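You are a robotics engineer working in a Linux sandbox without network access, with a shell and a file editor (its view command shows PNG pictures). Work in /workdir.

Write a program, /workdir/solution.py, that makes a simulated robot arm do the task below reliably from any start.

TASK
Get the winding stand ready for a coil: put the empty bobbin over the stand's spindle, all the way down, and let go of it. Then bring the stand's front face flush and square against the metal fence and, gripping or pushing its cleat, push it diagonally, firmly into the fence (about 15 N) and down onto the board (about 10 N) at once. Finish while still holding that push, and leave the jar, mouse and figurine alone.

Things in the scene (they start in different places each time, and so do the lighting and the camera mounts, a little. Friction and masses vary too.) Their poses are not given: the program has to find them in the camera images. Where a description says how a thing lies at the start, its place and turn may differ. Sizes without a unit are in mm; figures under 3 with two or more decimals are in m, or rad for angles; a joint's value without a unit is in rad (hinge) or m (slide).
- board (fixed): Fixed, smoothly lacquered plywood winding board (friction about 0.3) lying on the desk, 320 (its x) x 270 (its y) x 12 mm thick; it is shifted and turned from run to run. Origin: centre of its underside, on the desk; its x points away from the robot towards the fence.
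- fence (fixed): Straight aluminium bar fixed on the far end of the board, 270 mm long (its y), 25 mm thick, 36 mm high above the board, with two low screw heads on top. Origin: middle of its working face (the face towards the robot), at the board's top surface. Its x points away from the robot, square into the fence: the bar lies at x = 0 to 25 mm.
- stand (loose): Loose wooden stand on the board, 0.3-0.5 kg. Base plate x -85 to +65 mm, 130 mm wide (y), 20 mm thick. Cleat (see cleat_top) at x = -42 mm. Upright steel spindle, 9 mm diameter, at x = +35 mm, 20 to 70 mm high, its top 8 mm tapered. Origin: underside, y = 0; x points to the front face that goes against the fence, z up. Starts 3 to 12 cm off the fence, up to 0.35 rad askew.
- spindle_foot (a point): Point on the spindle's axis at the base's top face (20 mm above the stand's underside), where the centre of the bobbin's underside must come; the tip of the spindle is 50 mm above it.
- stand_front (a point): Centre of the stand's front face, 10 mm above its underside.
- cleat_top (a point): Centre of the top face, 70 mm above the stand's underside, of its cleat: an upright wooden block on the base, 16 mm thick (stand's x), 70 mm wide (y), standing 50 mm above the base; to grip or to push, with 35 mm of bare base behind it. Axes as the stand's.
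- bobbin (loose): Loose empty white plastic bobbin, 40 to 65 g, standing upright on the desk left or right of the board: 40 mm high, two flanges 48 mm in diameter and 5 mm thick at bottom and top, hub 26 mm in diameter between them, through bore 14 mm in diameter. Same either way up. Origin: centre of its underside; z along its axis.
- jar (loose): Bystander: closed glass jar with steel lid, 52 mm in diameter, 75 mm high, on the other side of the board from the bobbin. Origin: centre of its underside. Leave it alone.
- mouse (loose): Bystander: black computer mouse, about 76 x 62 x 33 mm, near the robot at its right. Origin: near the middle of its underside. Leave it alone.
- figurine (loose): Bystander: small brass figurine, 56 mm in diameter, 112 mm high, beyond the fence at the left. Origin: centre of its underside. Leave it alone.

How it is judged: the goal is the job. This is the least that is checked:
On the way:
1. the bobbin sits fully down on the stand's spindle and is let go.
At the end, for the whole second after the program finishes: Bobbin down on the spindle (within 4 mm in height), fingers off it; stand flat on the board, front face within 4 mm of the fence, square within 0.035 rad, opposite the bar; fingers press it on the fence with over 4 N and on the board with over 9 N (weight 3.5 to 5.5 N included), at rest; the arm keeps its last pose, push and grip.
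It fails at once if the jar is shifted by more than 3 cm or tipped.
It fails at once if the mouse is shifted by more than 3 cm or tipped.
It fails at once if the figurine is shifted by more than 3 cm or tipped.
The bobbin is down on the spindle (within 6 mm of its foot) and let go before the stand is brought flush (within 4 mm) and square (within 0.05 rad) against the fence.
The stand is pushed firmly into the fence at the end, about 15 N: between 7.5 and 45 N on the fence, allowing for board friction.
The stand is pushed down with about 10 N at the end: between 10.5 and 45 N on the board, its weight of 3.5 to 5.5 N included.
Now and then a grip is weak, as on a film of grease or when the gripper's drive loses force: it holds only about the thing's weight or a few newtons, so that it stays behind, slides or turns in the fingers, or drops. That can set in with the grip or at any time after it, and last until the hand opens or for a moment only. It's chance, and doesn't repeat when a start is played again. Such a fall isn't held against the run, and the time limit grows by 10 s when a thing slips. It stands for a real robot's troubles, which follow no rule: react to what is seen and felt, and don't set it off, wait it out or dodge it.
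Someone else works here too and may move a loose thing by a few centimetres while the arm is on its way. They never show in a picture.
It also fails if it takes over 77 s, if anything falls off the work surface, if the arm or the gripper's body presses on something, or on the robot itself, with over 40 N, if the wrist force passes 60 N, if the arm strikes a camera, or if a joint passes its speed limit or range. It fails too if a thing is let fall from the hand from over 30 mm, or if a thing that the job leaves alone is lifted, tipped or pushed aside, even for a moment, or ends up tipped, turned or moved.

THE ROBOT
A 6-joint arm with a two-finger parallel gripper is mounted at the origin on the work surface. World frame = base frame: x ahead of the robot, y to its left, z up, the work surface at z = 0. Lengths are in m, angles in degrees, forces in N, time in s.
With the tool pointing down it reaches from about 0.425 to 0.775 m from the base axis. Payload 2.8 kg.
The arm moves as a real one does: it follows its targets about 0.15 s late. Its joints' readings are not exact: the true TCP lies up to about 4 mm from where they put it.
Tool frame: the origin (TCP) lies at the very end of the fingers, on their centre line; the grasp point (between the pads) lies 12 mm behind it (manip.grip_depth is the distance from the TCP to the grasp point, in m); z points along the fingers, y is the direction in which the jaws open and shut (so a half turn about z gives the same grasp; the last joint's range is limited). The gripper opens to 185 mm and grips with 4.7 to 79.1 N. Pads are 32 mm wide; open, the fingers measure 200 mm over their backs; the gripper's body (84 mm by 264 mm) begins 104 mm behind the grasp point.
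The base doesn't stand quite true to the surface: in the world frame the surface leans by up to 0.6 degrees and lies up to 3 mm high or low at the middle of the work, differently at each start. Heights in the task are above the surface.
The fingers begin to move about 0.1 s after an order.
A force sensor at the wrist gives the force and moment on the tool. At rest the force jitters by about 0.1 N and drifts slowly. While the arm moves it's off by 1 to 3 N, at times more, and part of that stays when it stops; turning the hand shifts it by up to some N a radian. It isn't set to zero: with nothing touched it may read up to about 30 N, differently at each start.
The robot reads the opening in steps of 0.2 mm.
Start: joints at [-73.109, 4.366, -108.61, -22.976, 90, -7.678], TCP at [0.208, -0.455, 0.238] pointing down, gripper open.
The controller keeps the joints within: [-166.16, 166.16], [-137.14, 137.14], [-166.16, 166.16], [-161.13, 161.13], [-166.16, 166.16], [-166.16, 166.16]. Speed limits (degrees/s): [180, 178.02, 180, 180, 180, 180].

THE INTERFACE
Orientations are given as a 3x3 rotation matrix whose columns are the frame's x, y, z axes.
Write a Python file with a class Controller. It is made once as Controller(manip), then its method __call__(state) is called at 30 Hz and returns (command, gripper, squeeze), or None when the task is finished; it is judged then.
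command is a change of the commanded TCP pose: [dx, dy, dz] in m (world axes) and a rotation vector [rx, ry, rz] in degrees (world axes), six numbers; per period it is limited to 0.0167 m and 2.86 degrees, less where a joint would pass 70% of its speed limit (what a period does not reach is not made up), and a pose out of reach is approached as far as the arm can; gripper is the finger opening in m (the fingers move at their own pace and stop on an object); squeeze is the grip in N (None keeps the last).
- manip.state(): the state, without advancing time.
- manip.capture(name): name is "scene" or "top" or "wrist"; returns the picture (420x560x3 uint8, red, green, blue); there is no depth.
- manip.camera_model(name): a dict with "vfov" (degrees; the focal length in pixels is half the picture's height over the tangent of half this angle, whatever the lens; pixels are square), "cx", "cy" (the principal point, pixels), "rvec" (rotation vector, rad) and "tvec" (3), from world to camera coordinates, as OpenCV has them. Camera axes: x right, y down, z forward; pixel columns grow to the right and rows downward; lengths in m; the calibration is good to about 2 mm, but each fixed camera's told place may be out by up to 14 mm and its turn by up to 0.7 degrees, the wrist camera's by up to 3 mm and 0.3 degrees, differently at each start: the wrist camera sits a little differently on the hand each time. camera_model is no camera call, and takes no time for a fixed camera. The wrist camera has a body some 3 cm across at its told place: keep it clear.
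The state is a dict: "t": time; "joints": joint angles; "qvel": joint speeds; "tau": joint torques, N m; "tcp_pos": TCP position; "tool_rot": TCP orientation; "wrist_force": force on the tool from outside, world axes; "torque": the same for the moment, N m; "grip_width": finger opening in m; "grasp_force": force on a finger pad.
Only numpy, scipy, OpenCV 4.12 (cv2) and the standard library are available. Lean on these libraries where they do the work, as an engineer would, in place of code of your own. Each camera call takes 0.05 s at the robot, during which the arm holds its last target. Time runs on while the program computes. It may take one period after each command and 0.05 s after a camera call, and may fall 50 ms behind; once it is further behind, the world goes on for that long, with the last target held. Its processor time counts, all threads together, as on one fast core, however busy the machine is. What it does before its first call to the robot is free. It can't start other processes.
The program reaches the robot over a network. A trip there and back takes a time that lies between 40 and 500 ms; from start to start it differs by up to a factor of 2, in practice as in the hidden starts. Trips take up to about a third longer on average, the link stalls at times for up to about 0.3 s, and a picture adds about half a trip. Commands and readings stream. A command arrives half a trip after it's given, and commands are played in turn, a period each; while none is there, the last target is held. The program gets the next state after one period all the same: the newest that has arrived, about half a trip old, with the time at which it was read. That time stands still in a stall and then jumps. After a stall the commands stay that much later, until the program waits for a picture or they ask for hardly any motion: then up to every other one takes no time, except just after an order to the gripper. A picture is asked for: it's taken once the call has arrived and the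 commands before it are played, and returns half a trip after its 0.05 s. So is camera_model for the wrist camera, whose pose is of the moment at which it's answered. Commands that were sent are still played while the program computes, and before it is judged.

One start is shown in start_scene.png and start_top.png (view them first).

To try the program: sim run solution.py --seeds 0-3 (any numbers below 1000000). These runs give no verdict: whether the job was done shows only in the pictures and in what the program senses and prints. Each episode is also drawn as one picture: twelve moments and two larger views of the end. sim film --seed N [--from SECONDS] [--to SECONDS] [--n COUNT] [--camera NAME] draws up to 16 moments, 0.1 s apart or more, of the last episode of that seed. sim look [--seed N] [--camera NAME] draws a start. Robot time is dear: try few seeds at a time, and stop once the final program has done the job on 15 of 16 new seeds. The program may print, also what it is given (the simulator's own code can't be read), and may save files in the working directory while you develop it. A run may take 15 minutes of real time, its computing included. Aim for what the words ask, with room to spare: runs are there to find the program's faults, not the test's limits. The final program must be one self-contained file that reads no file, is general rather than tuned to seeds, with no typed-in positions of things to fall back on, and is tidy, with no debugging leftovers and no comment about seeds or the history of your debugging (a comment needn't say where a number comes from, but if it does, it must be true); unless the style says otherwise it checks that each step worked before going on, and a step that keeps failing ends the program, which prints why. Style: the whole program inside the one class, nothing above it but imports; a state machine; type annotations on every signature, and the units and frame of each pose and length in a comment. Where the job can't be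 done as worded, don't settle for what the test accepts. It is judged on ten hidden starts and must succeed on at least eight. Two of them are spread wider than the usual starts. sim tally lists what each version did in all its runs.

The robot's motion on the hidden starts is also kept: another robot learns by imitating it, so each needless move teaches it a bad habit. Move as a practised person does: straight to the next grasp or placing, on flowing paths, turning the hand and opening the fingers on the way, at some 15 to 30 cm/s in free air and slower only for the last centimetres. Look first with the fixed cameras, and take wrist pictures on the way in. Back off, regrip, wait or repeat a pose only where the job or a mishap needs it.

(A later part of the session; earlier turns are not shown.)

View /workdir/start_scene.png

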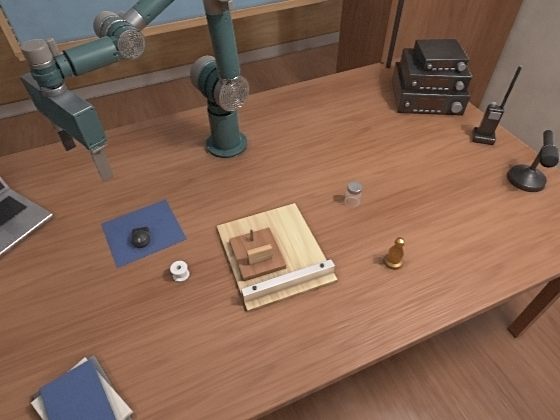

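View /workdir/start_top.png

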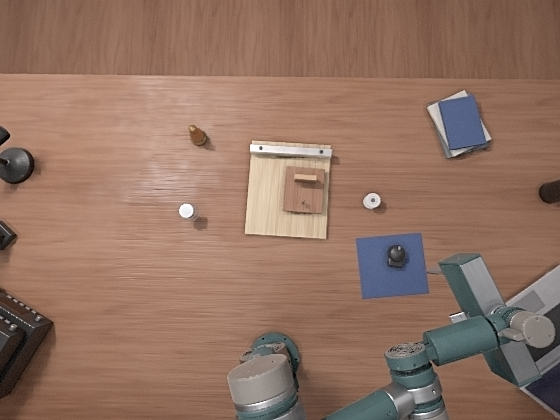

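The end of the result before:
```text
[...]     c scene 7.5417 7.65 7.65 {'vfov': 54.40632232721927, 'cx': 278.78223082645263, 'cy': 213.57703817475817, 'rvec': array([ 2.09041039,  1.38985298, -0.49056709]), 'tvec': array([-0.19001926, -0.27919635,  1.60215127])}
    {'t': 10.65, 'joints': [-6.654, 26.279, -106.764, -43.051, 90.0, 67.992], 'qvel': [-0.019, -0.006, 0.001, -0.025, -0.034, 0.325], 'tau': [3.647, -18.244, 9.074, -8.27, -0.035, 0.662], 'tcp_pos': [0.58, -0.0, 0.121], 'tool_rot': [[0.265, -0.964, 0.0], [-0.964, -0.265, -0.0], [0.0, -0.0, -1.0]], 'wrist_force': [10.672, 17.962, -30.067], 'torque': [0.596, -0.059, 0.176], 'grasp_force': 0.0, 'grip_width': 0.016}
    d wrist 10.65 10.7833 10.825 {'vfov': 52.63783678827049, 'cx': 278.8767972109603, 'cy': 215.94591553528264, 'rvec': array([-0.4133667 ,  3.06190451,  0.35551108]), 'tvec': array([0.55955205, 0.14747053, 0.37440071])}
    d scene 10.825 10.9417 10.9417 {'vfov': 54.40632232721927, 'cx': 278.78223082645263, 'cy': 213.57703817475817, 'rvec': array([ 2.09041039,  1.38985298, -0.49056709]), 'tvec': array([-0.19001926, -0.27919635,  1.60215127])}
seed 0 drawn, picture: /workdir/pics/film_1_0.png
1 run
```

```bash
cd /workdir; python3 -c "
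import cv2,numpy as np,pickle
r=pickle.load(open('dev/probe.pkl','rb'))
ims=[x[2][...,::-1] for x in r if x[1]=='wrist']+[x[2][...,::-1] for x in r if x[1]!='wrist' and x[0]!='start']
cv2.imwrite('z.png',np.vstack([np.hstack(ims[i:i+3]) for i in range(0,9,3)]))
np.set_printoptions(precision=4,suppress=True)
for t,n,im,c,st in r:
    R=cv2.Rodrigues(c['rvec'])[0];C=-R.T@c['tvec']
    if n=='wrist': print(st['tool_rot'].T@(C-st['tcp_pos']),'\n',st['tool_rot'].T@R.T)
    elif t=='start': print(n,C,R[2])
"
```

View /workdir/z.png

```text
top [ 0.3343 -0.0161  1.2266] [ 0.1364  0.0025 -0.9907]
scene [ 1.2128 -0.3223  1.0518] [-0.5871  0.2593 -0.7669]
[ 0.0751 -0.0006 -0.2095] 
 [[ 0.001  -0.9734 -0.2292]
 [ 1.      0.0008  0.0008]
 [-0.0006 -0.2292  0.9734]]
[ 0.0751 -0.0006 -0.2095] 
 [[ 0.001  -0.9734 -0.2292]
 [ 1.      0.0008  0.0008]
 [-0.0006 -0.2292  0.9734]]
[ 0.0751 -0.0006 -0.2095] 
 [[ 0.001  -0.9734 -0.2292]
 [ 1.      0.0008  0.0008]
 [-0.0006 -0.2292  0.9734]]
[ 0.0751 -0.0006 -0.2095] 
 [[ 0.001  -0.9734 -0.2292]
 [ 1.      0.0008  0.0008]
 [-0.0006 -0.2292  0.9734]]
[ 0.0751 -0.0006 -0.2095] 
 [[ 0.001  -0.9734 -0.2292]
 [ 1.      0.0008  0.0008]
 [-0.0006 -0.2292  0.9734]]
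```

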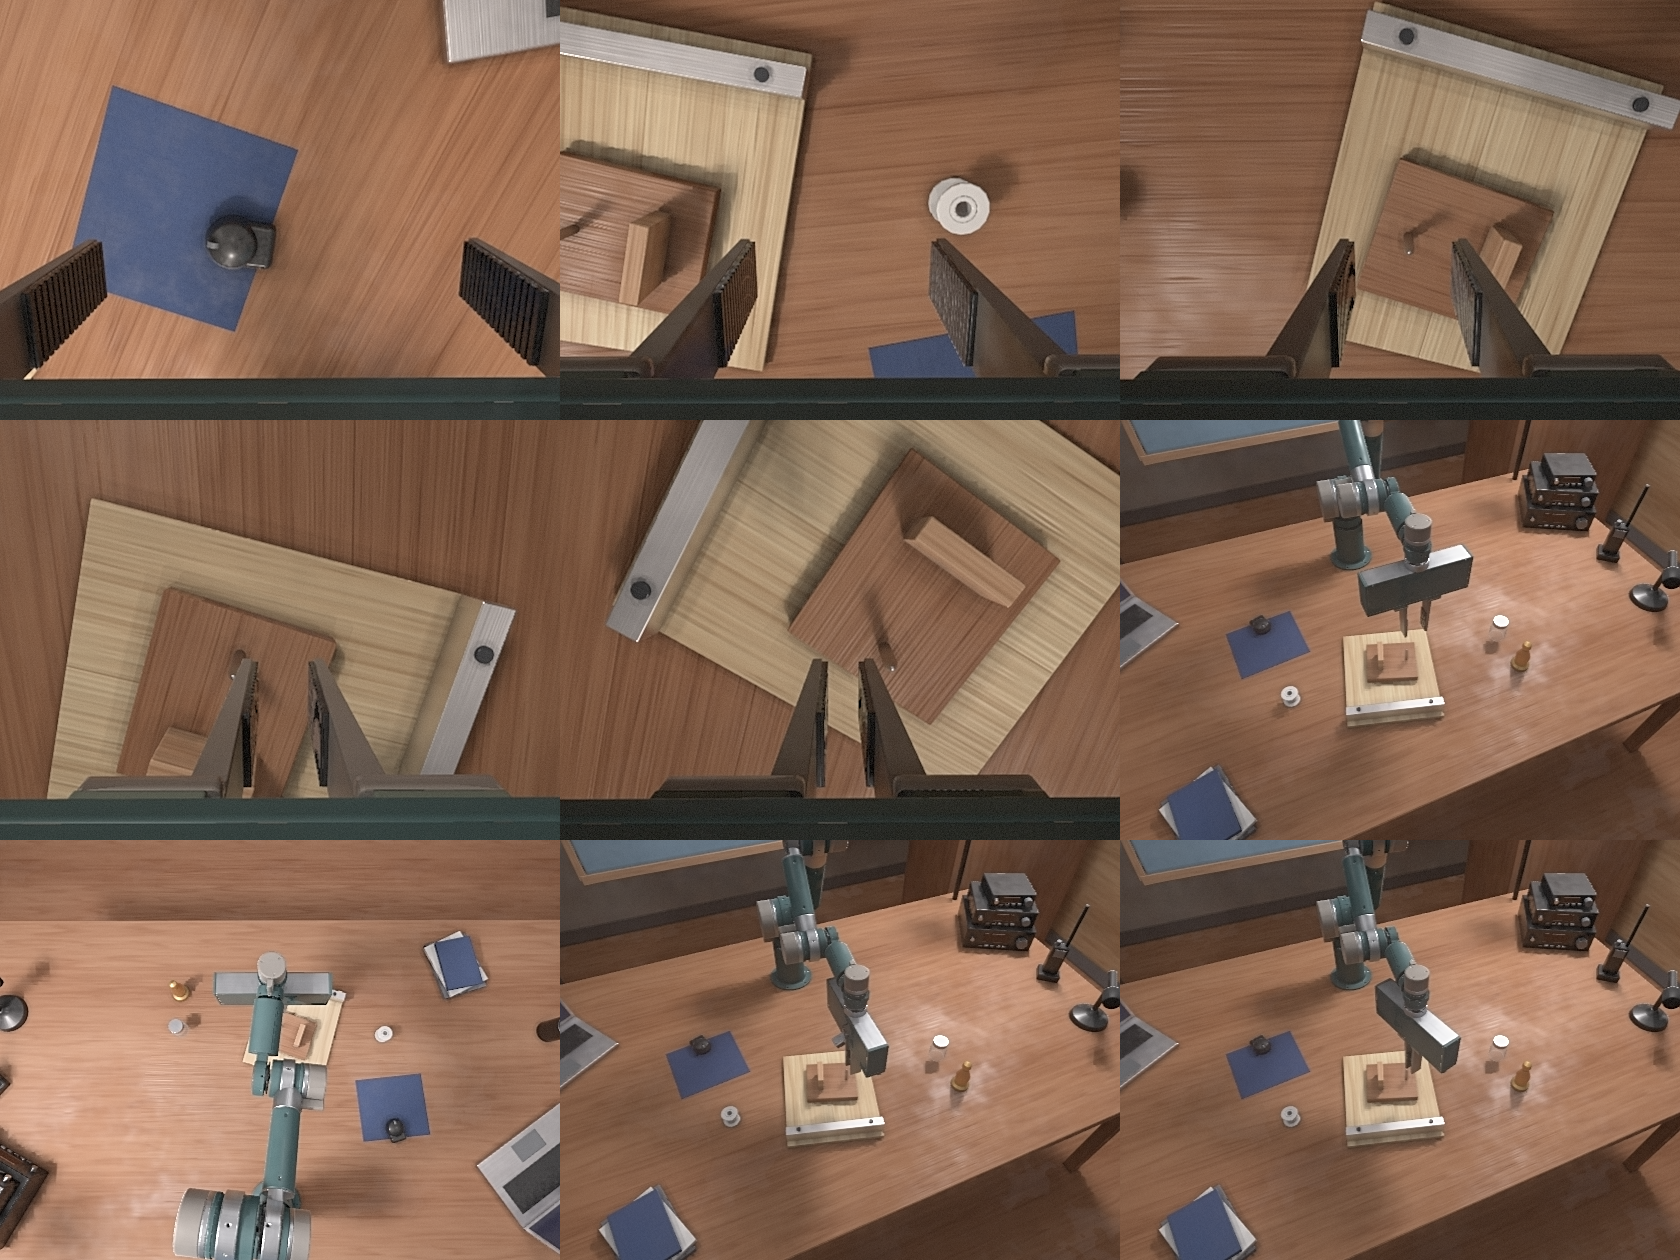

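```bash
cd /workdir; mkdir -p dev/starts; cat > dev/grab.py <<'E'
import numpy as np, pickle, os
class Controller:
    def __init__(s,m): s.m=m
    def __call__(s,st):
        d={n:(s.m.capture(n),s.m.camera_model(n)) for n in('top','scene')}
        d['st']=st
        k=len(os.listdir('/workdir/dev/starts'))
        name='%08d'%int(abs(d['top'][1]['tvec'][1])*1e8)
        pickle.dump(d,open(f'/workdir/dev/starts/{name}.pkl','wb'))
        print(name,s.m.state()['t'])
E
time sim run dev/grab.py --seeds 0-29 | grep -A1 printed | grep -v -e printed -e '--' | tr '\n' ';'
python3 -c "
import cv2,numpy as np,pickle
r=pickle.load(open('dev/probe.pkl','rb'))
o=[]
for i in (0,3,4,7):
    im=r[i][2]; f=cv2.GaussianBlur(im.astype('f4'),(0,0),.7)
    if i==0: f=cv2.resize(f[100:310,160:440],None,fx=2,fy=2,interpolation=cv2.INTER_CUBIC)
    R,G,B=cv2.split(f)
    h=(G-B)/np.maximum(R-B,8); s=(R-B)/(R+10); 
    o.append(np.hstack([np.clip(x*255,0,255) for x in (h,s*1.6,(G/(R+1)-.6)*2.5)]))
cv2.imwrite('z.png',np.vstack(o))"
```

View /workdir/z.png

```text
    49863496 0.2083;    48453394 0.2167;    50284833 0.2083;    47406160 0.2417;    48987198 0.2083;    48248987 0.2167;    49563092 0.2167;    48916891 0.2167;    49173938 0.2083;    50837278 0.2083;    46946824 0.2083;    47993607 0.2333;    49089517 0.2083;    49783568 0.2083;    47003046 0.2417;    48051882 0.2167;    49596007 0.2083;    47038930 0.2083;    47324375 0.2167;    50830876 0.225;    47814195 0.2083;    51449592 0.2167;    48518855 0.25;    47414912 0.2167;    48357388 0.2083;    46152933 0.2583;    46848217 0.25;    47963111 0.2583;    50067950 0.2083;    48991000 0.25;

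real	0m12.171s
user	0m0.027s
sys	0m0.005s
[ WARN:0@0.028] global loadsave.cpp:1063 imwrite_ Unsupported depth image for selected encoder is fallbacked to CV_8U.
```

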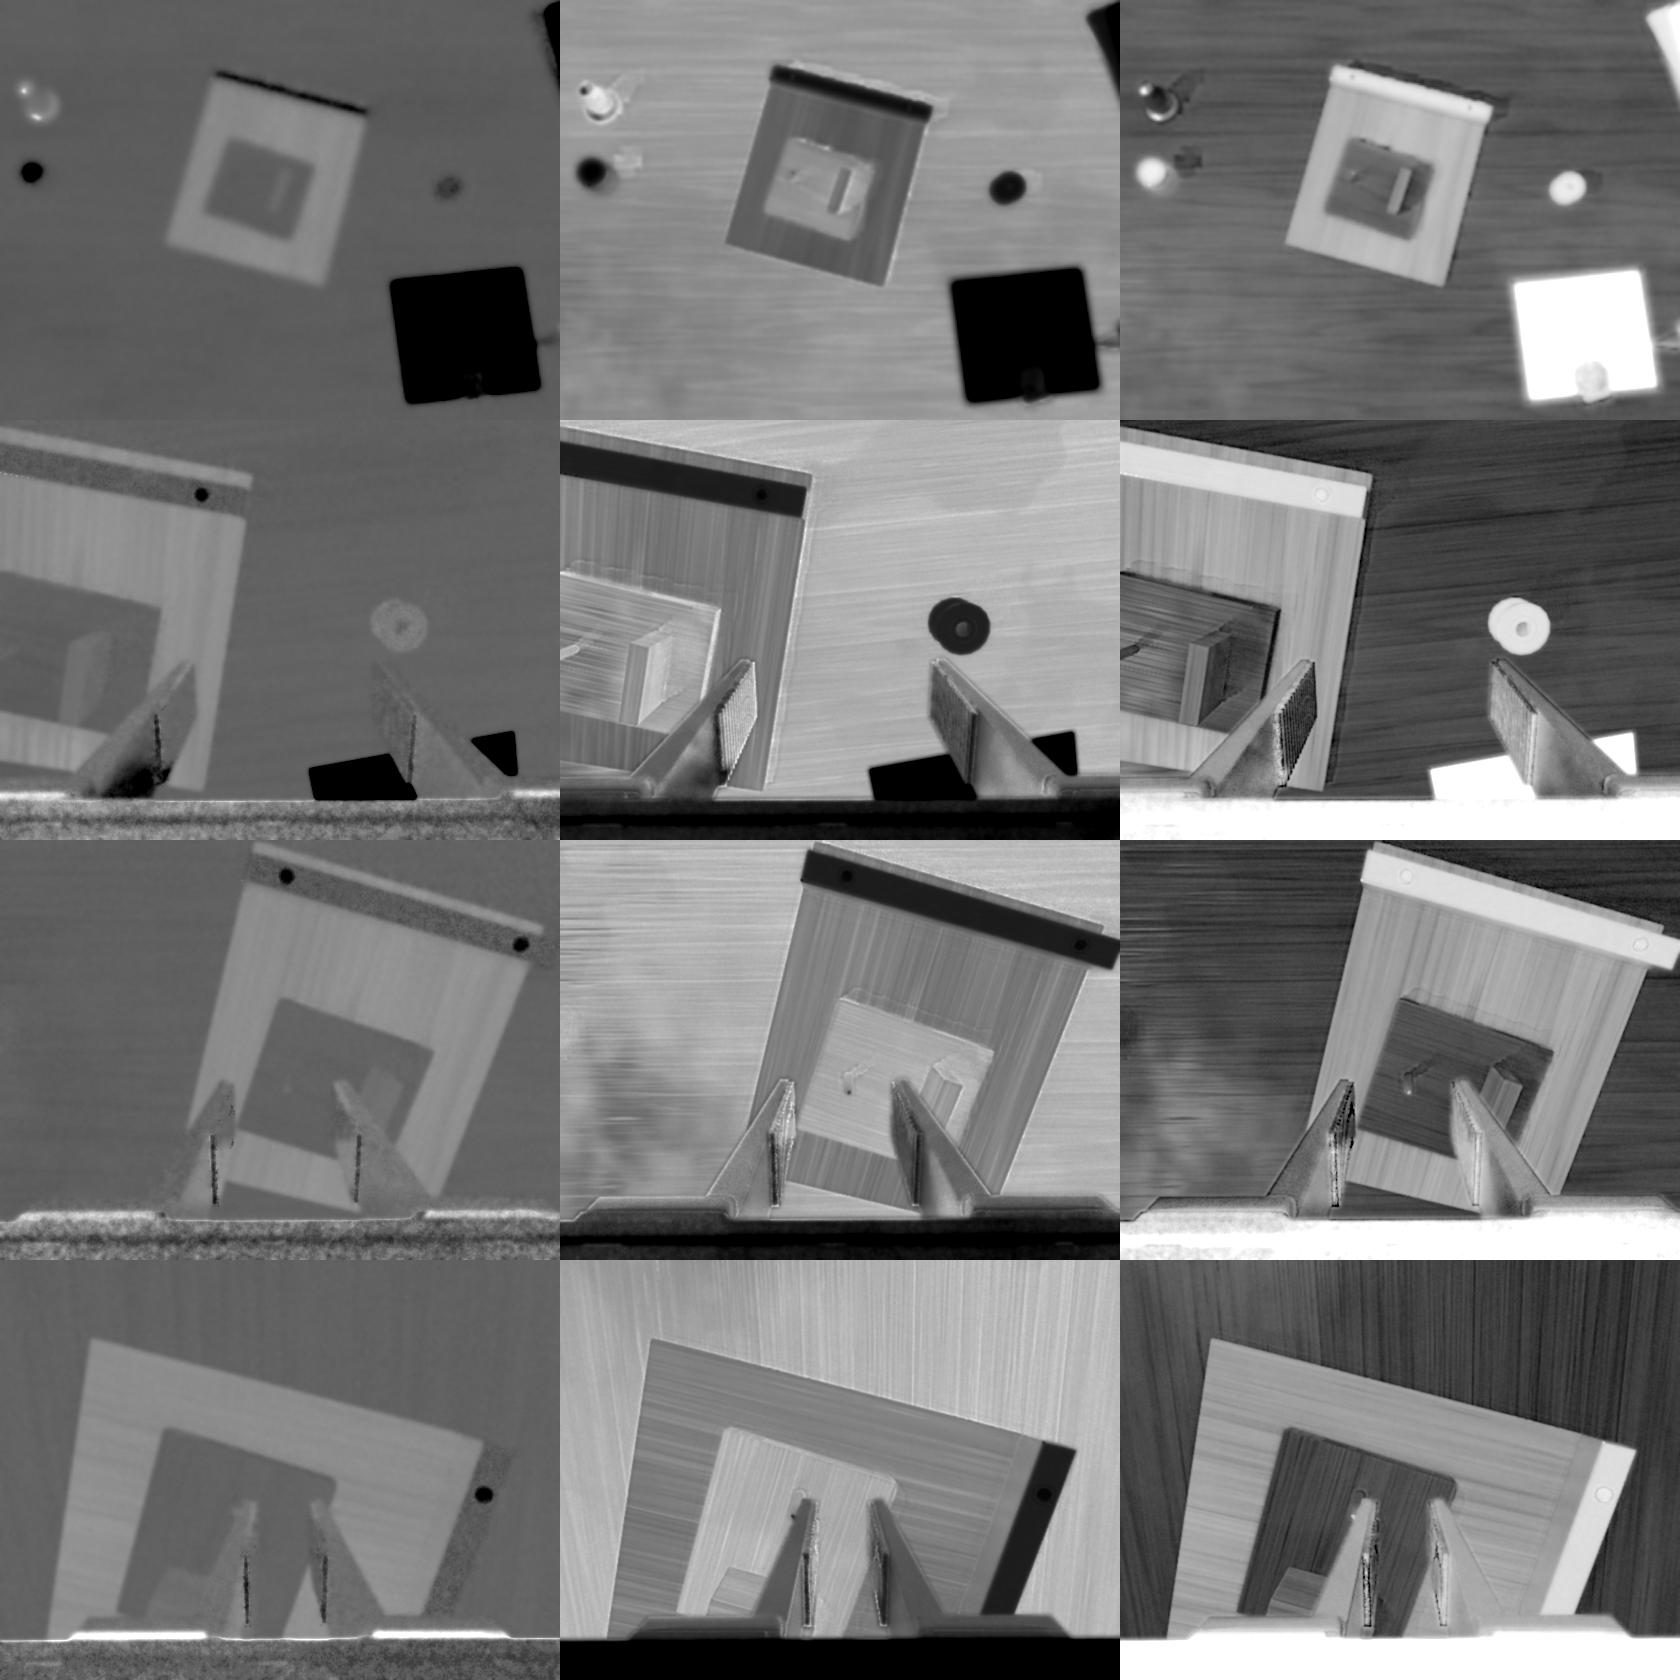

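```bash
cd /workdir; cat > dev/vis.py <<'E'
import itertools
from typing import Callable, Generator, NamedTuple, Optional, Sequence, Any

import cv2
import numpy as np
from scipy.interpolate import BSpline
from scipy.optimize import least_squares
from scipy.spatial.transform import Rotation


class Controller:
    class View(NamedTuple):
        """One picture and its camera."""
        matrix: np.ndarray   # 3x4 projection, world (m) to pixels
        yellow: np.ndarray   # positive on the plywood, negative on the desk and the stand's base
        hue: np.ndarray      # 0 red to 1 yellow; unaffected by shadows
        white: np.ndarray    # high on the bobbin and on top of the fence
        hidden: np.ndarray   # 1 where the robot's own hand is in the picture

    def __init__(self, manip: Any) -> None:
        self.manip = manip
        # Convex parts as corner points: m, each in its own thing's frame.
        self.base = self.box((-0.085, 0.065), (-0.065, 0.065), (0.0, 0.020))
        self.cleat = self.box((-0.050, -0.034), (-0.035, 0.035), (0.020, 0.070))
        self.bar = self.box((0.0, 0.025), (-0.135, 0.135), (0.0, 0.036))
        self.spool = [self.cylinder(0.024, 0.0, 0.005), self.cylinder(0.013, 0.005, 0.035),
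                      self.cylinder(0.024, 0.035, 0.040)]

    # ------------------------------------------------------------------ geometry

    @staticmethod
    def box(x: Sequence[float], y: Sequence[float], z: Sequence[float]) -> np.ndarray:
        """Corners of the box with these limits (m)."""
        return np.array(list(itertools.product(x, y, z)))

    @staticmethod
    def cylinder(radius: float, bottom: float, top: float) -> np.ndarray:
        """Rim points of a cylinder about z (m)."""
        turns = np.linspace(0, 2 * np.pi, 48, endpoint=False)
        return np.array([[radius * np.cos(a), radius * np.sin(a), z] for z in (bottom, top) for a in turns])

    @staticmethod
    def frame(origin: Sequence[float], yaw: float = 0.0) -> np.ndarray:
        """Upright 4x4 pose from an origin (m) and a turn about z (rad)."""
        pose = np.eye(4)
        pose[:2, :2] = [[np.cos(yaw), -np.sin(yaw)], [np.sin(yaw), np.cos(yaw)]]
        pose[:3, 3] = origin
        return pose

    @staticmethod
    def heading(pose: np.ndarray) -> float:
        """Direction of a pose's x axis about its parent's z (rad)."""
        return float(np.arctan2(pose[1, 0], pose[0, 0]))

    @staticmethod
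    def apply(pose: np.ndarray, points: Any) -> np.ndarray:
        """Points (m) taken from a pose's own frame to its parent's."""
        return np.asarray(points) @ pose[:3, :3].T + pose[:3, 3]

    def project(self, matrix: np.ndarray, points: np.ndarray) -> np.ndarray:
        """Pixels of points (m) under a 3x4 projection."""
        rays = self.apply(matrix, points)
        return rays[..., :2] / np.maximum(rays[..., 2:], 0.01)

    # ------------------------------------------------------------------ vision

    def make_view(self, picture: np.ndarray, lens: dict, camera: np.ndarray, hand: list[np.ndarray]) -> View:
        """Colour features of a picture; camera is its 4x4 world pose, hand the parts in the way (world, m)."""
        focal = picture.shape[0] / 2 / np.tan(np.radians(lens["vfov"]) / 2)
        matrix = np.array([[focal, 0, lens["cx"]], [0, focal, lens["cy"]], [0, 0, 1]]) @ np.linalg.inv(camera)[:3]
        red, green, blue = cv2.split(cv2.GaussianBlur(picture.astype(np.float32), (0, 0), 0.7))
        low, high = np.minimum(np.minimum(red, green), blue), np.maximum(np.maximum(red, green), blue)
        view = self.View(matrix, green - (red + blue) / 2, (green - blue) / np.maximum(red - blue, 25),
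                         2 * low - high, np.zeros(red.shape, np.uint8))
        return view._replace(hidden=self.cover(view, hand))

    def cover(self, view: View, parts: list[np.ndarray], margin: int = 3) -> np.ndarray:
        """The view's hidden mask plus these convex parts (world, m), grown by a margin in pixels."""
        mask = view.hidden.copy()
        for part in parts:
            hull = cv2.convexHull(np.round(self.project(view.matrix, part)).astype(np.int32))
            cv2.fillConvexPoly(mask, hull, 1)
            cv2.polylines(mask, [hull], True, 1, 2 * margin + 1)
        return mask

    def plan_view(self, view: View, image: np.ndarray, plane: np.ndarray, half: Sequence[float],
                  cell: float, outside: float = 0.0) -> tuple[np.ndarray, np.ndarray]:
        """Image redrawn on a pose's xy plane (+-half, m), and the pose taking (column, row, 0) to the world."""
        grid = plane @ self.frame([-half[0], -half[1], 0]) @ np.diag([cell, cell, 1, 1])
        size = (round(2 * half[0] / cell) + 1, round(2 * half[1] / cell) + 1)
        flat = cv2.warpPerspective(image, (view.matrix @ grid)[:, [0, 1, 3]], size,
                                   flags=cv2.INTER_LINEAR | cv2.WARP_INVERSE_MAP, borderValue=outside)
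        return flat, grid

    def outline(self, matrix: np.ndarray, parts: list[np.ndarray]) -> tuple[np.ndarray, np.ndarray]:
        """Points (m, parts' frame) on the joint silhouette of convex parts, and their outward pixel normals."""
        pixels = [self.project(matrix, part).astype(np.float32) for part in parts]
        hulls = [cv2.convexHull(p, returnPoints=False).ravel() for p in pixels]
        points, normals = [], []
        for i, (part, pixel, hull) in enumerate(zip(parts, pixels, hulls)):
            ring = np.r_[hull, hull[0]]
            sides = np.diff(pixel[ring], axis=0)
            lengths = np.linalg.norm(sides, axis=1)
            along = np.r_[0, np.cumsum(lengths)]
            marks = np.linspace(0, along[-1], int(np.clip(along[-1] / 3, 24, 160)), endpoint=False) + 0.5
            side = np.searchsorted(along, marks) - 1
            point = np.column_stack([np.interp(marks, along, part[ring, k]) for k in range(3)])
            normal = sides[side] @ np.array([[0, -1], [1, 0]]) / lengths[side, None]
            keep = np.ones(len(point), bool)
            for j in set(range(len(parts))) - {i}:
                keep &= [cv2.pointPolygonTest(pixels[j][hulls[j]], tuple(p), True) < -1
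                         for p in self.project(matrix, point) + normal]
            points.append(point[keep])
            normals.append(normal[keep])
        return np.vstack(points), np.vstack(normals)

    def find_edges(self, image: np.ndarray, hidden: np.ndarray, pixels: np.ndarray, normals: np.ndarray,
                   reach: int, least: float) -> tuple[np.ndarray, np.ndarray]:
        """Distance (pixels) along each normal to the image's steepest fall (NaN: none), and which are in sight."""
        steps = np.arange(-reach - 1, reach + 1.1, 0.5)
        x, y = (pixels.T[:, :, None] + normals.T[:, :, None] * steps).astype(np.float32)
        values = cv2.remap(image, x, y, cv2.INTER_LINEAR, borderMode=cv2.BORDER_REPLICATE)
        blind = cv2.remap(hidden, x, y, cv2.INTER_NEAREST, borderValue=1) > 0
        fall = np.where(blind[:, :-4] | blind[:, 4:], 0, values[:, :-4] - values[:, 4:])
        best = np.clip(fall.argmax(axis=1), 1, fall.shape[1] - 2)
        before, peak, after = (fall[np.arange(len(best)), best + k] for k in (-1, 0, 1))
        found = (peak > least) & (peak >= np.maximum(before, after)) & (np.minimum(before, after) > 0)
        shift = steps[best + 2] + 0.25 * (after - before) / np.maximum(2 * peak - before - after, 1e-6)
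        return np.where(found, shift, np.nan), ~blind[:, len(steps) // 2]

    def fit(self, view: View, guess: np.ndarray, layers: list[tuple], spread: Sequence[float],
            reaches: Sequence[int]) -> tuple[np.ndarray, float]:
        """Refine a world pose until the model's silhouettes lie on the picture's edges.

        A layer is (convex parts, image that is higher inside them, least fall at an edge, hidden mask).
        spread is how far the guess may be out along (m) and about (rad) its own axes; reaches are the
        search distances (pixels) of the rounds. Returns the pose and the share of the silhouette confirmed.
        """
        spread = np.asarray(spread)

        def posed(change: np.ndarray) -> np.ndarray:
            step = self.frame(change[:3] * spread[:3])
            step[:3, :3] = cv2.Rodrigues(change[3:] * spread[3:])[0]
            return guess @ step

        def misfit(change: np.ndarray) -> np.ndarray:
            gaps = np.sum((self.project(view.matrix @ posed(change), points) - edges) * normals, axis=1)
            return np.r_[np.arcsinh(gaps / scale), change]

        change, share = np.zeros(6), 0.0
        for reach in reaches:
            matrix, rows, in_sight = view.matrix @ posed(change), [], 0
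            for parts, image, least, hidden in layers:
                points, normals = self.outline(matrix, parts)
                pixels = self.project(matrix, points)
                shift, seen = self.find_edges(image, hidden, pixels, normals, reach, least)
                rows.append(np.c_[points, normals, pixels + normals * shift[:, None]][np.isfinite(shift)])
                in_sight += seen.sum()
            points, normals, edges = np.split(np.vstack(rows), [3, 5], axis=1)
            if len(points) < 12:
                return guess, 0.0
            scale = max(reach / 4, 0.7)
            result = least_squares(misfit, change, method="lm", max_nfev=30, xtol=1e-3, ftol=1e-3)
            change, share = result.x, np.sum(np.abs(result.fun[:-6]) < 1.3) / max(in_sight, 30)
        return posed(change), float(share)

    def find_fence(self, view: View) -> Optional[np.ndarray]:
        """Fence pose (world) from a picture of the whole board; also notes where the board lies under it."""
        flat, grid = self.plan_view(view, view.hue, self.frame([0.6, 0, 0.012]), (0.4, 0.5), 0.004)
        plywood = cv2.morphologyEx((flat > 0.52).astype(np.uint8), cv2.MORPH_OPEN, np.ones((3, 3)))
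        blobs = cv2.findContours(plywood, cv2.RETR_EXTERNAL, cv2.CHAIN_APPROX_SIMPLE)[0]
        if not blobs:
            return None
        centre, _, angle = cv2.minAreaRect(max(blobs, key=cv2.contourArea))
        board = self.frame(self.apply(grid, [*centre, 0]), np.radians((angle + 45) % 90 - 45))
        flat, grid = self.plan_view(view, view.white, board @ self.frame([0.13, 0, 0.036]), (0.09, 0.11), 0.0025)
        column = np.convolve(np.median(flat, axis=0), np.ones(11), "same").argmax()
        fence = self.frame(self.apply(grid, [column - 5, flat.shape[0] // 2, -0.036]), self.heading(board))
        fence, share = self.fit(view, fence, [([self.bar[1::2]], view.white, 12, view.hidden)],
                                (0.01, 0.01, 1e-5, 1e-5, 1e-5, 0.05), (3, 2))
        local = self.apply(np.linalg.inv(fence), board[:3, 3])
        self.board = self.box((-0.16, 0.16), (-0.135, 0.135), (-0.012, 0.0))
        layer = ([self.board], view.yellow, 3, self.cover(view, [self.apply(fence, self.bar)], 2))
        board, _ = self.fit(view, fence @ self.frame([local[0], 0, 0]), [layer],
                            (0.03, 0.003, 1e-5, 1e-5, 1e-5, 0.01), (10, 3, 2))
        self.board = self.apply(np.linalg.inv(fence) @ board, self.board)
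        return fence if share > 0.5 else None

    def find_stand(self, view: View, guess: np.ndarray, half: float, yaws: np.ndarray,
                   in_front: list[np.ndarray]) -> Optional[np.ndarray]:
        """Stand pose (world), searched within half (m) of the guess at these turns from it (rad)."""
        hidden, cell = self.cover(view, in_front), 0.004
        plywood = cv2.morphologyEx(((view.hue > 0.52) & (hidden == 0)).astype(np.uint8), cv2.MORPH_OPEN,
                                   np.ones((3, 3)))
        if not plywood.any():
            return None
        wood = np.zeros(hidden.shape, np.float32)
        cv2.fillConvexPoly(wood, cv2.convexHull(cv2.findNonZero(plywood)), 1)
        wood *= np.clip((0.52 - view.hue) * 10, -1, 1) * (hidden == 0)
        flat, grid = self.plan_view(view, wood, guess @ self.frame([-0.01, 0, 0.015]), (half + 0.12,) * 2, cell)
        shape = np.zeros((61, 61), np.float32)
        shape[11:50, 8:53] = -1.0
        shape[14:47, 11:50] = 0.3
        shape[14:47, 11:50][[0, 1, 2, -3, -2, -1], :] = 1.0
        shape[14:47, 11:50][:, [0, 1, 2, -3, -2, -1]] = 1.0
        matches = []
        for yaw in yaws:
            turned = cv2.warpAffine(shape, cv2.getRotationMatrix2D((30, 30), -np.degrees(yaw), 1), (61, 61))
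            _, score, _, (column, row) = cv2.minMaxLoc(cv2.matchTemplate(flat, turned, cv2.TM_CCORR))
            matches.append((score, column + 30, row + 30, yaw))
        _, column, row, yaw = max(matches)
        middle = self.frame(self.apply(grid, [column, row, -0.015]), self.heading(guess) + yaw)
        return middle @ self.frame([0.01, 0, 0])

    def cleat_hue(self, view: View, stand: np.ndarray) -> float:
        """How much yellower than the base the picture is where this stand pose (world) has its cleat's top."""
        top = self.plan_view(view, view.hue, stand @ self.frame([-0.042, 0, 0.070]), (0.004, 0.028), 0.002)[0]
        base = self.plan_view(view, view.hue, stand @ self.frame([-0.01, 0, 0.020]), (0.06, 0.05), 0.004)[0]
        return float(np.median(top) - np.median(base))

    def find_bobbin(self, view: View, guess: np.ndarray, half: Sequence[float]) -> tuple[np.ndarray, float]:
        """Likeliest upright bobbin (world pose) within half (m) of the guess: a white ring round a dark bore."""
        cell = 0.0025
        flat, grid = self.plan_view(view, np.where(view.hidden, np.float32(0), view.white),
                                    guess @ self.frame([0, 0, 0.040]), half, cell)
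        radius = np.hypot(*np.mgrid[-8:9, -8:9]) * cell
        ring = cv2.erode(flat, ((radius > 0.014) & (radius < 0.018)).astype(np.uint8), borderValue=0)
        _, score, _, place = cv2.minMaxLoc(ring - cv2.blur(flat, (3, 3)))
        return self.frame(self.apply(grid, [*place, -0.040])), score
E
cat > dev/t1.py <<'E'
import sys,pickle,glob,time,cv2,numpy as np
sys.path.insert(0,'dev'); cv2.setNumThreads(1)
from vis import Controller
c=Controller(None)
def cam(m):
    T=np.eye(4);T[:3,:3]=cv2.Rodrigues(m['rvec'])[0];T[:3,3]=m['tvec'];return np.linalg.inv(T)
def draw(im,v,pose,parts,k,col):
    for p in parts:
        h=cv2.convexHull(((c.project(v.matrix@pose,p)+.5)*k-.5).astype('f4')); cv2.polylines(im,[(h*16).astype('i4')],True,col,1,cv2.LINE_AA,4)
ims=[]
for f in sorted(glob.glob('dev/starts/*')):
    d=pickle.load(open(f,'rb')); t=time.process_time()
    v=c.make_view(d['top'][0],d['top'][1],cam(d['top'][1]),[])
    F=c.find_fence(v)
    S=c.find_stand(v,F@c.frame([-.13,0,0]),.1,np.radians(np.arange(0,180,6)),[c.apply(F,c.bar)])
    res=[]
    for k in range(4):
        g=S@c.frame([-.01,0,0],k*np.pi/2)@c.frame([.01,0,0])
        p,sh=c.fit(v,g,[([c.base],-v.yellow,3,c.cover(v,[c.apply(F,c.bar)],1))],(.01,.01,1e-5,1e-5,1e-5,.1),(4,2))
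        res.append((c.cleat_hue(v,p),sh,p))
    S=max(res,key=lambda r:r[0])[2]
    B,sc=c.find_bobbin(v,c.frame([.58,0,0]),(.28,.6))
    t=time.process_time()-t
    print(f[-12:-4],'%.2f'%t,F[:2,3].round(3),round(np.degrees(c.heading(F))),c.board[:,0].min().round(3),[(round(r[0],2),round(r[1],2)) for r in res],B[:2,3].round(3),round(sc),(np.linalg.inv(F)@S@[-.01,0,0,1])[:2].round(3))
    im=cv2.resize(d['top'][0][...,::-1],None,fx=2,fy=2,interpolation=cv2.INTER_CUBIC)
    draw(im,v,F,[c.bar[1::2],c.board],2,(0,255,0));draw(im,v,S,[c.base,c.cleat[1::2]],2,(255,0,0));draw(im,v,B,c.spool[2:],2,(0,0,255))
    ims.append(cv2.resize(im[220:540,290:830],None,fx=.7,fy=.7,interpolation=cv2.INTER_AREA))
cv2.imwrite('z.png',np.vstack([np.hstack(ims[i:i+5]) for i in range(0,30,5)]))
E
python3 dev/t1.py | sed 's/np.float64//g'
```

View /workdir/z.png

```text
Traceback (most recent call last):
  File "/workdir/dev/t1.py", line 15, in <module>
    S=c.find_stand(v,F@c.frame([-.13,0,0]),.1,np.radians(np.arange(0,180,6)),[c.apply(F,c.bar)])
                     ~^~~~~~~~~~~~~~~~~~~~
ValueError: matmul: Input operand 0 does not have enough dimensions (has 0, gufunc core with signature (n?,k),(k,m?)->(n?,m?) requires 1)
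```

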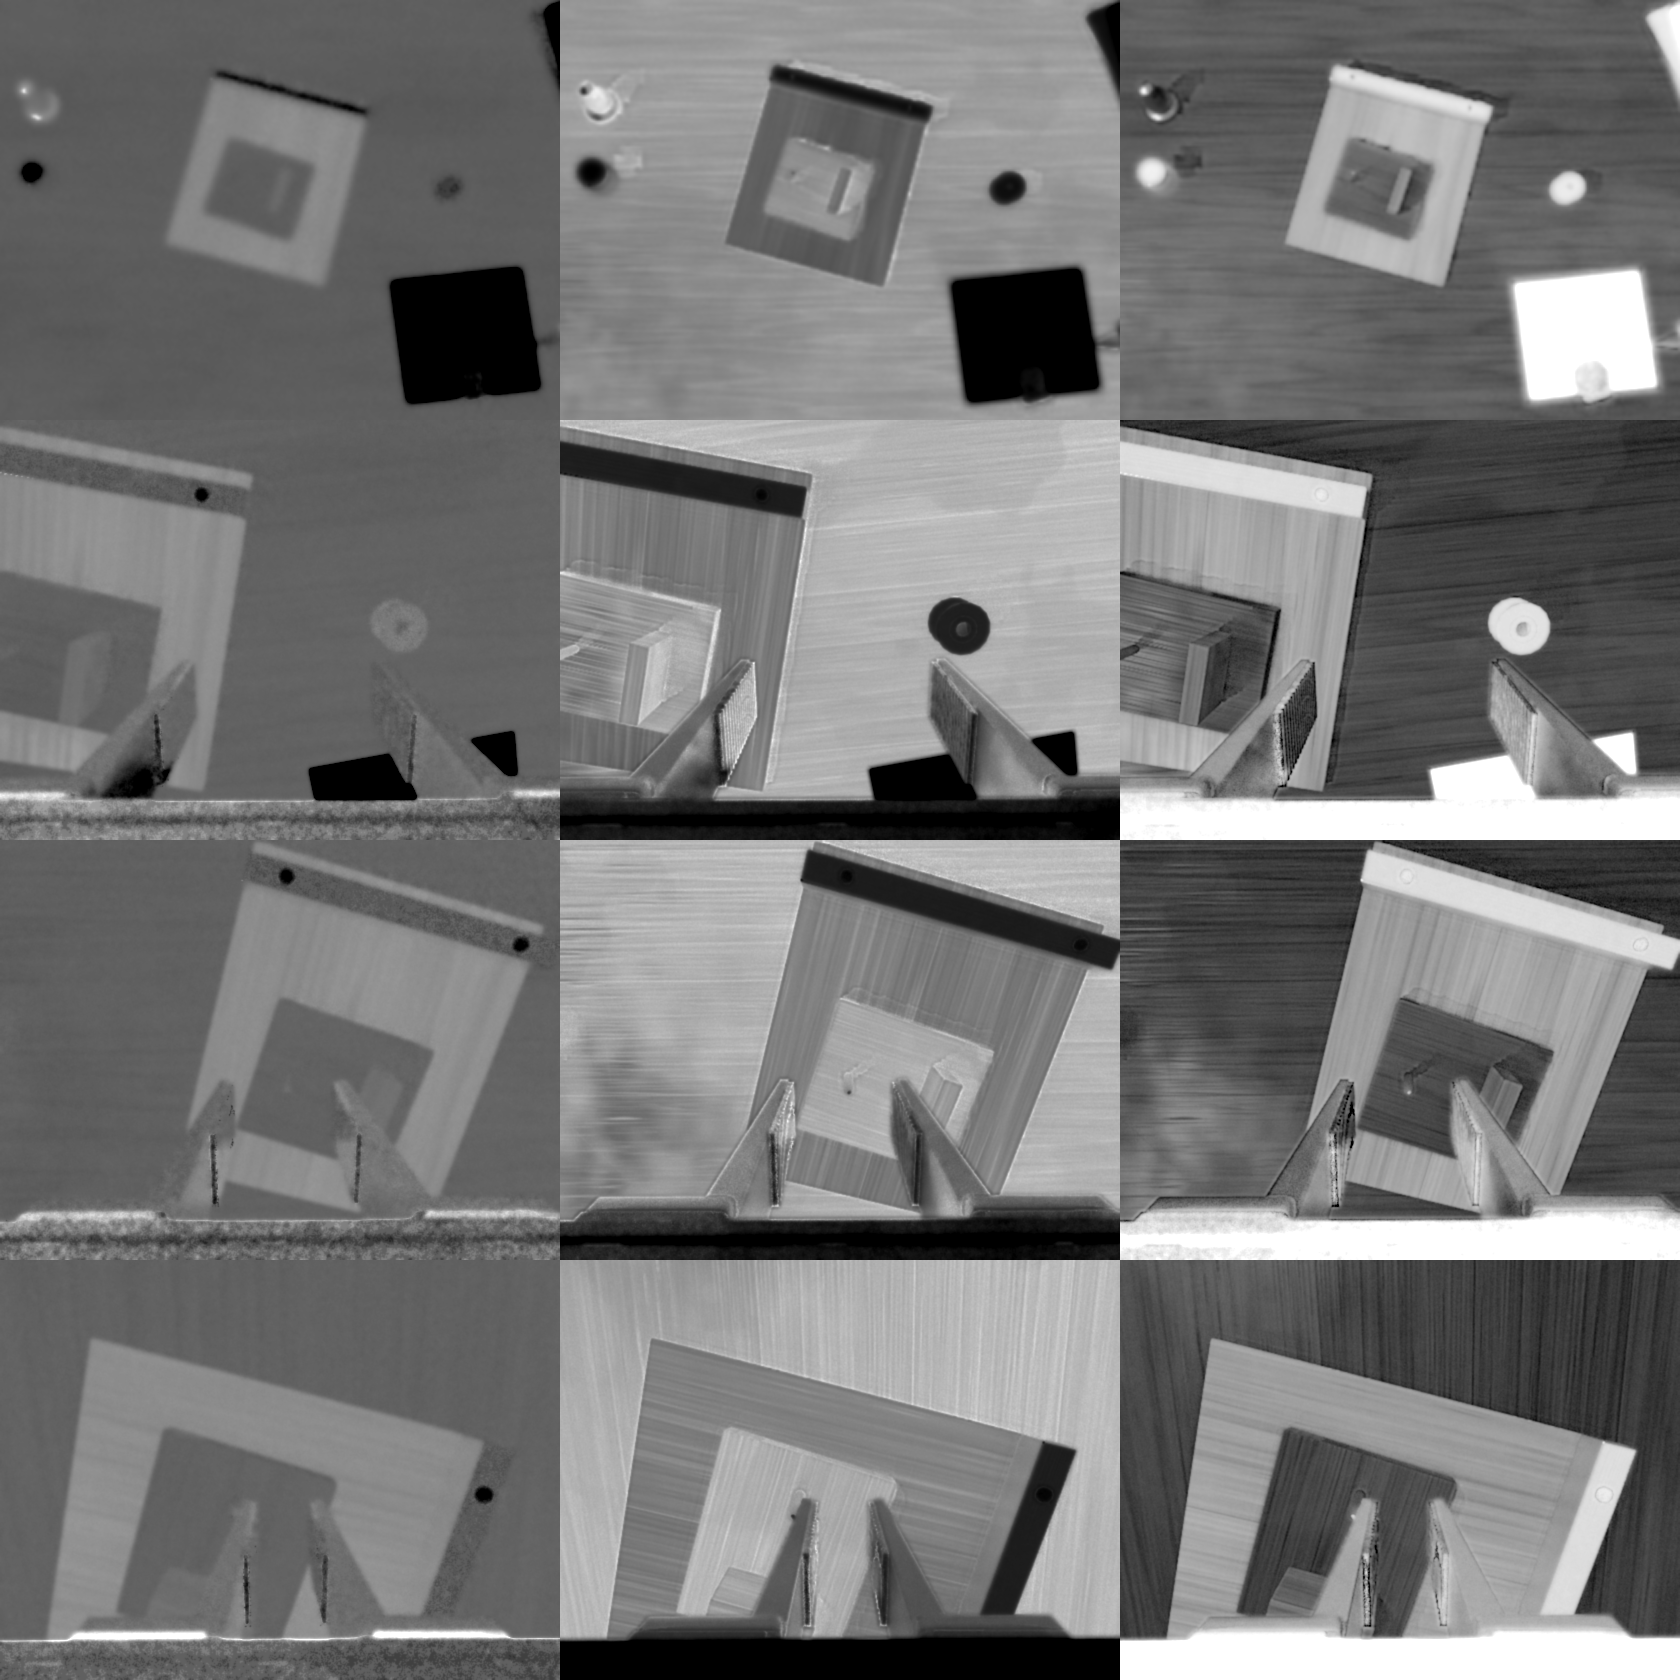

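```bash
cd /workdir; sed -i 's/return fence if share > 0.5 else None/print(round(share,2),end=" "); return fence/' dev/vis.py; python3 dev/t1.py | sed 's/np.float64//g'
```

View /workdir/z.png

```text
0.0 46152933 0.03 [0.756 0.274] 0 -0.2 [(-0.0, 0.0), (0.01, 0.0), (0.0, 0.0), (0.0, 0.0)] [0.345 0.23 ] 102 [-0.14   0.004]
0.0 46848217 0.03 [0.722 0.306] 0 -0.2 [(0.0, 0.0), (0.0, 0.0), (0.0, 0.0), (0.0, 0.0)] [0.572 0.408] 77 [-0.116 -0.084]
0.0 46946824 0.02 [0.438 0.056] 0 -0.2 [(0.0, 0.0), (-0.0, 0.0), (-0.0, 0.0), (-0.0, 0.0)] [0.442 0.248] 109 [-0.08   0.084]
0.75 47003046 0.04 [0.581 0.011] 12 -0.297 [(0.09, 0.48), (-0.01, 0.32), (-0.0, 0.48), (-0.0, 0.36)] [0.465 0.402] 93 [-0.161 -0.086]
1.0 47038930 0.04 [0.595 0.001] -4 -0.261 [(0.06, 0.43), (-0.0, 0.3), (-0.0, 0.43), (-0.01, 0.3)] [0.465 0.395] 113 [-0.122  0.022]
0.78 47324375 0.03 [0.649 0.099] -14 -0.219 [(0.03, 0.0), (0.01, 0.0), (-0.01, 0.0), (-0.02, 0.0)] [0.502 0.373] 74 [-0.084  0.1  ]
0.98 47406160 0.04 [0.682 0.023] 3 -0.258 [(0.08, 0.65), (0.0, 0.42), (-0.0, 0.65), (-0.0, 0.4)] [0.412 0.345] 128 [-0.129 -0.021]
0.91 47414912 0.04 [0.667 0.036] -13 -0.277 [(0.11, 0.98), (-0.0, 0.27), (-0.0, 0.98), (-0.01, 0.29)] [ 0.49  -0.382] 117 [-0.129  0.009]
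1.0 47814195 0.04 [ 0.649 -0.081] 1 -0.268 [(0.11, 0.96), (-0.0, 0.24), (-0.0, 0.96), (-0.0, 0.25)] [ 0.575 -0.31 ] 78 [-0.132 -0.028]
0.53 47963111 0.04 [ 0.658 -0.074] -3 -0.336 [(0.03, 0.0), (-0.0, 0.63), (-0.0, 0.0), (0.1, 0.66)] [ 0.522 -0.385] 88 [-0.066  0.04 ]
1.0 47993607 0.04 [ 0.568 -0.141] -15 -0.259 [(-0.01, 0.93), (-0.01, 0.45), (0.04, 0.95), (-0.01, 0.45)] [0.475 0.218] 89 [-0.142 -0.021]
Traceback (most recent call last):
  File "/workdir/dev/t1.py", line 15, in <module>
    S=c.find_stand(v,F@c.frame([-.13,0,0]),.1,np.radians(np.arange(0,180,6)),[c.apply(F,c.bar)])
                     ~^~~~~~~~~~~~~~~~~~~~
ValueError: matmul: Input operand 0 does not have enough dimensions (has 0, gufunc core with signature (n?,k),(k,m?)->(n?,m?) requires 1)
```

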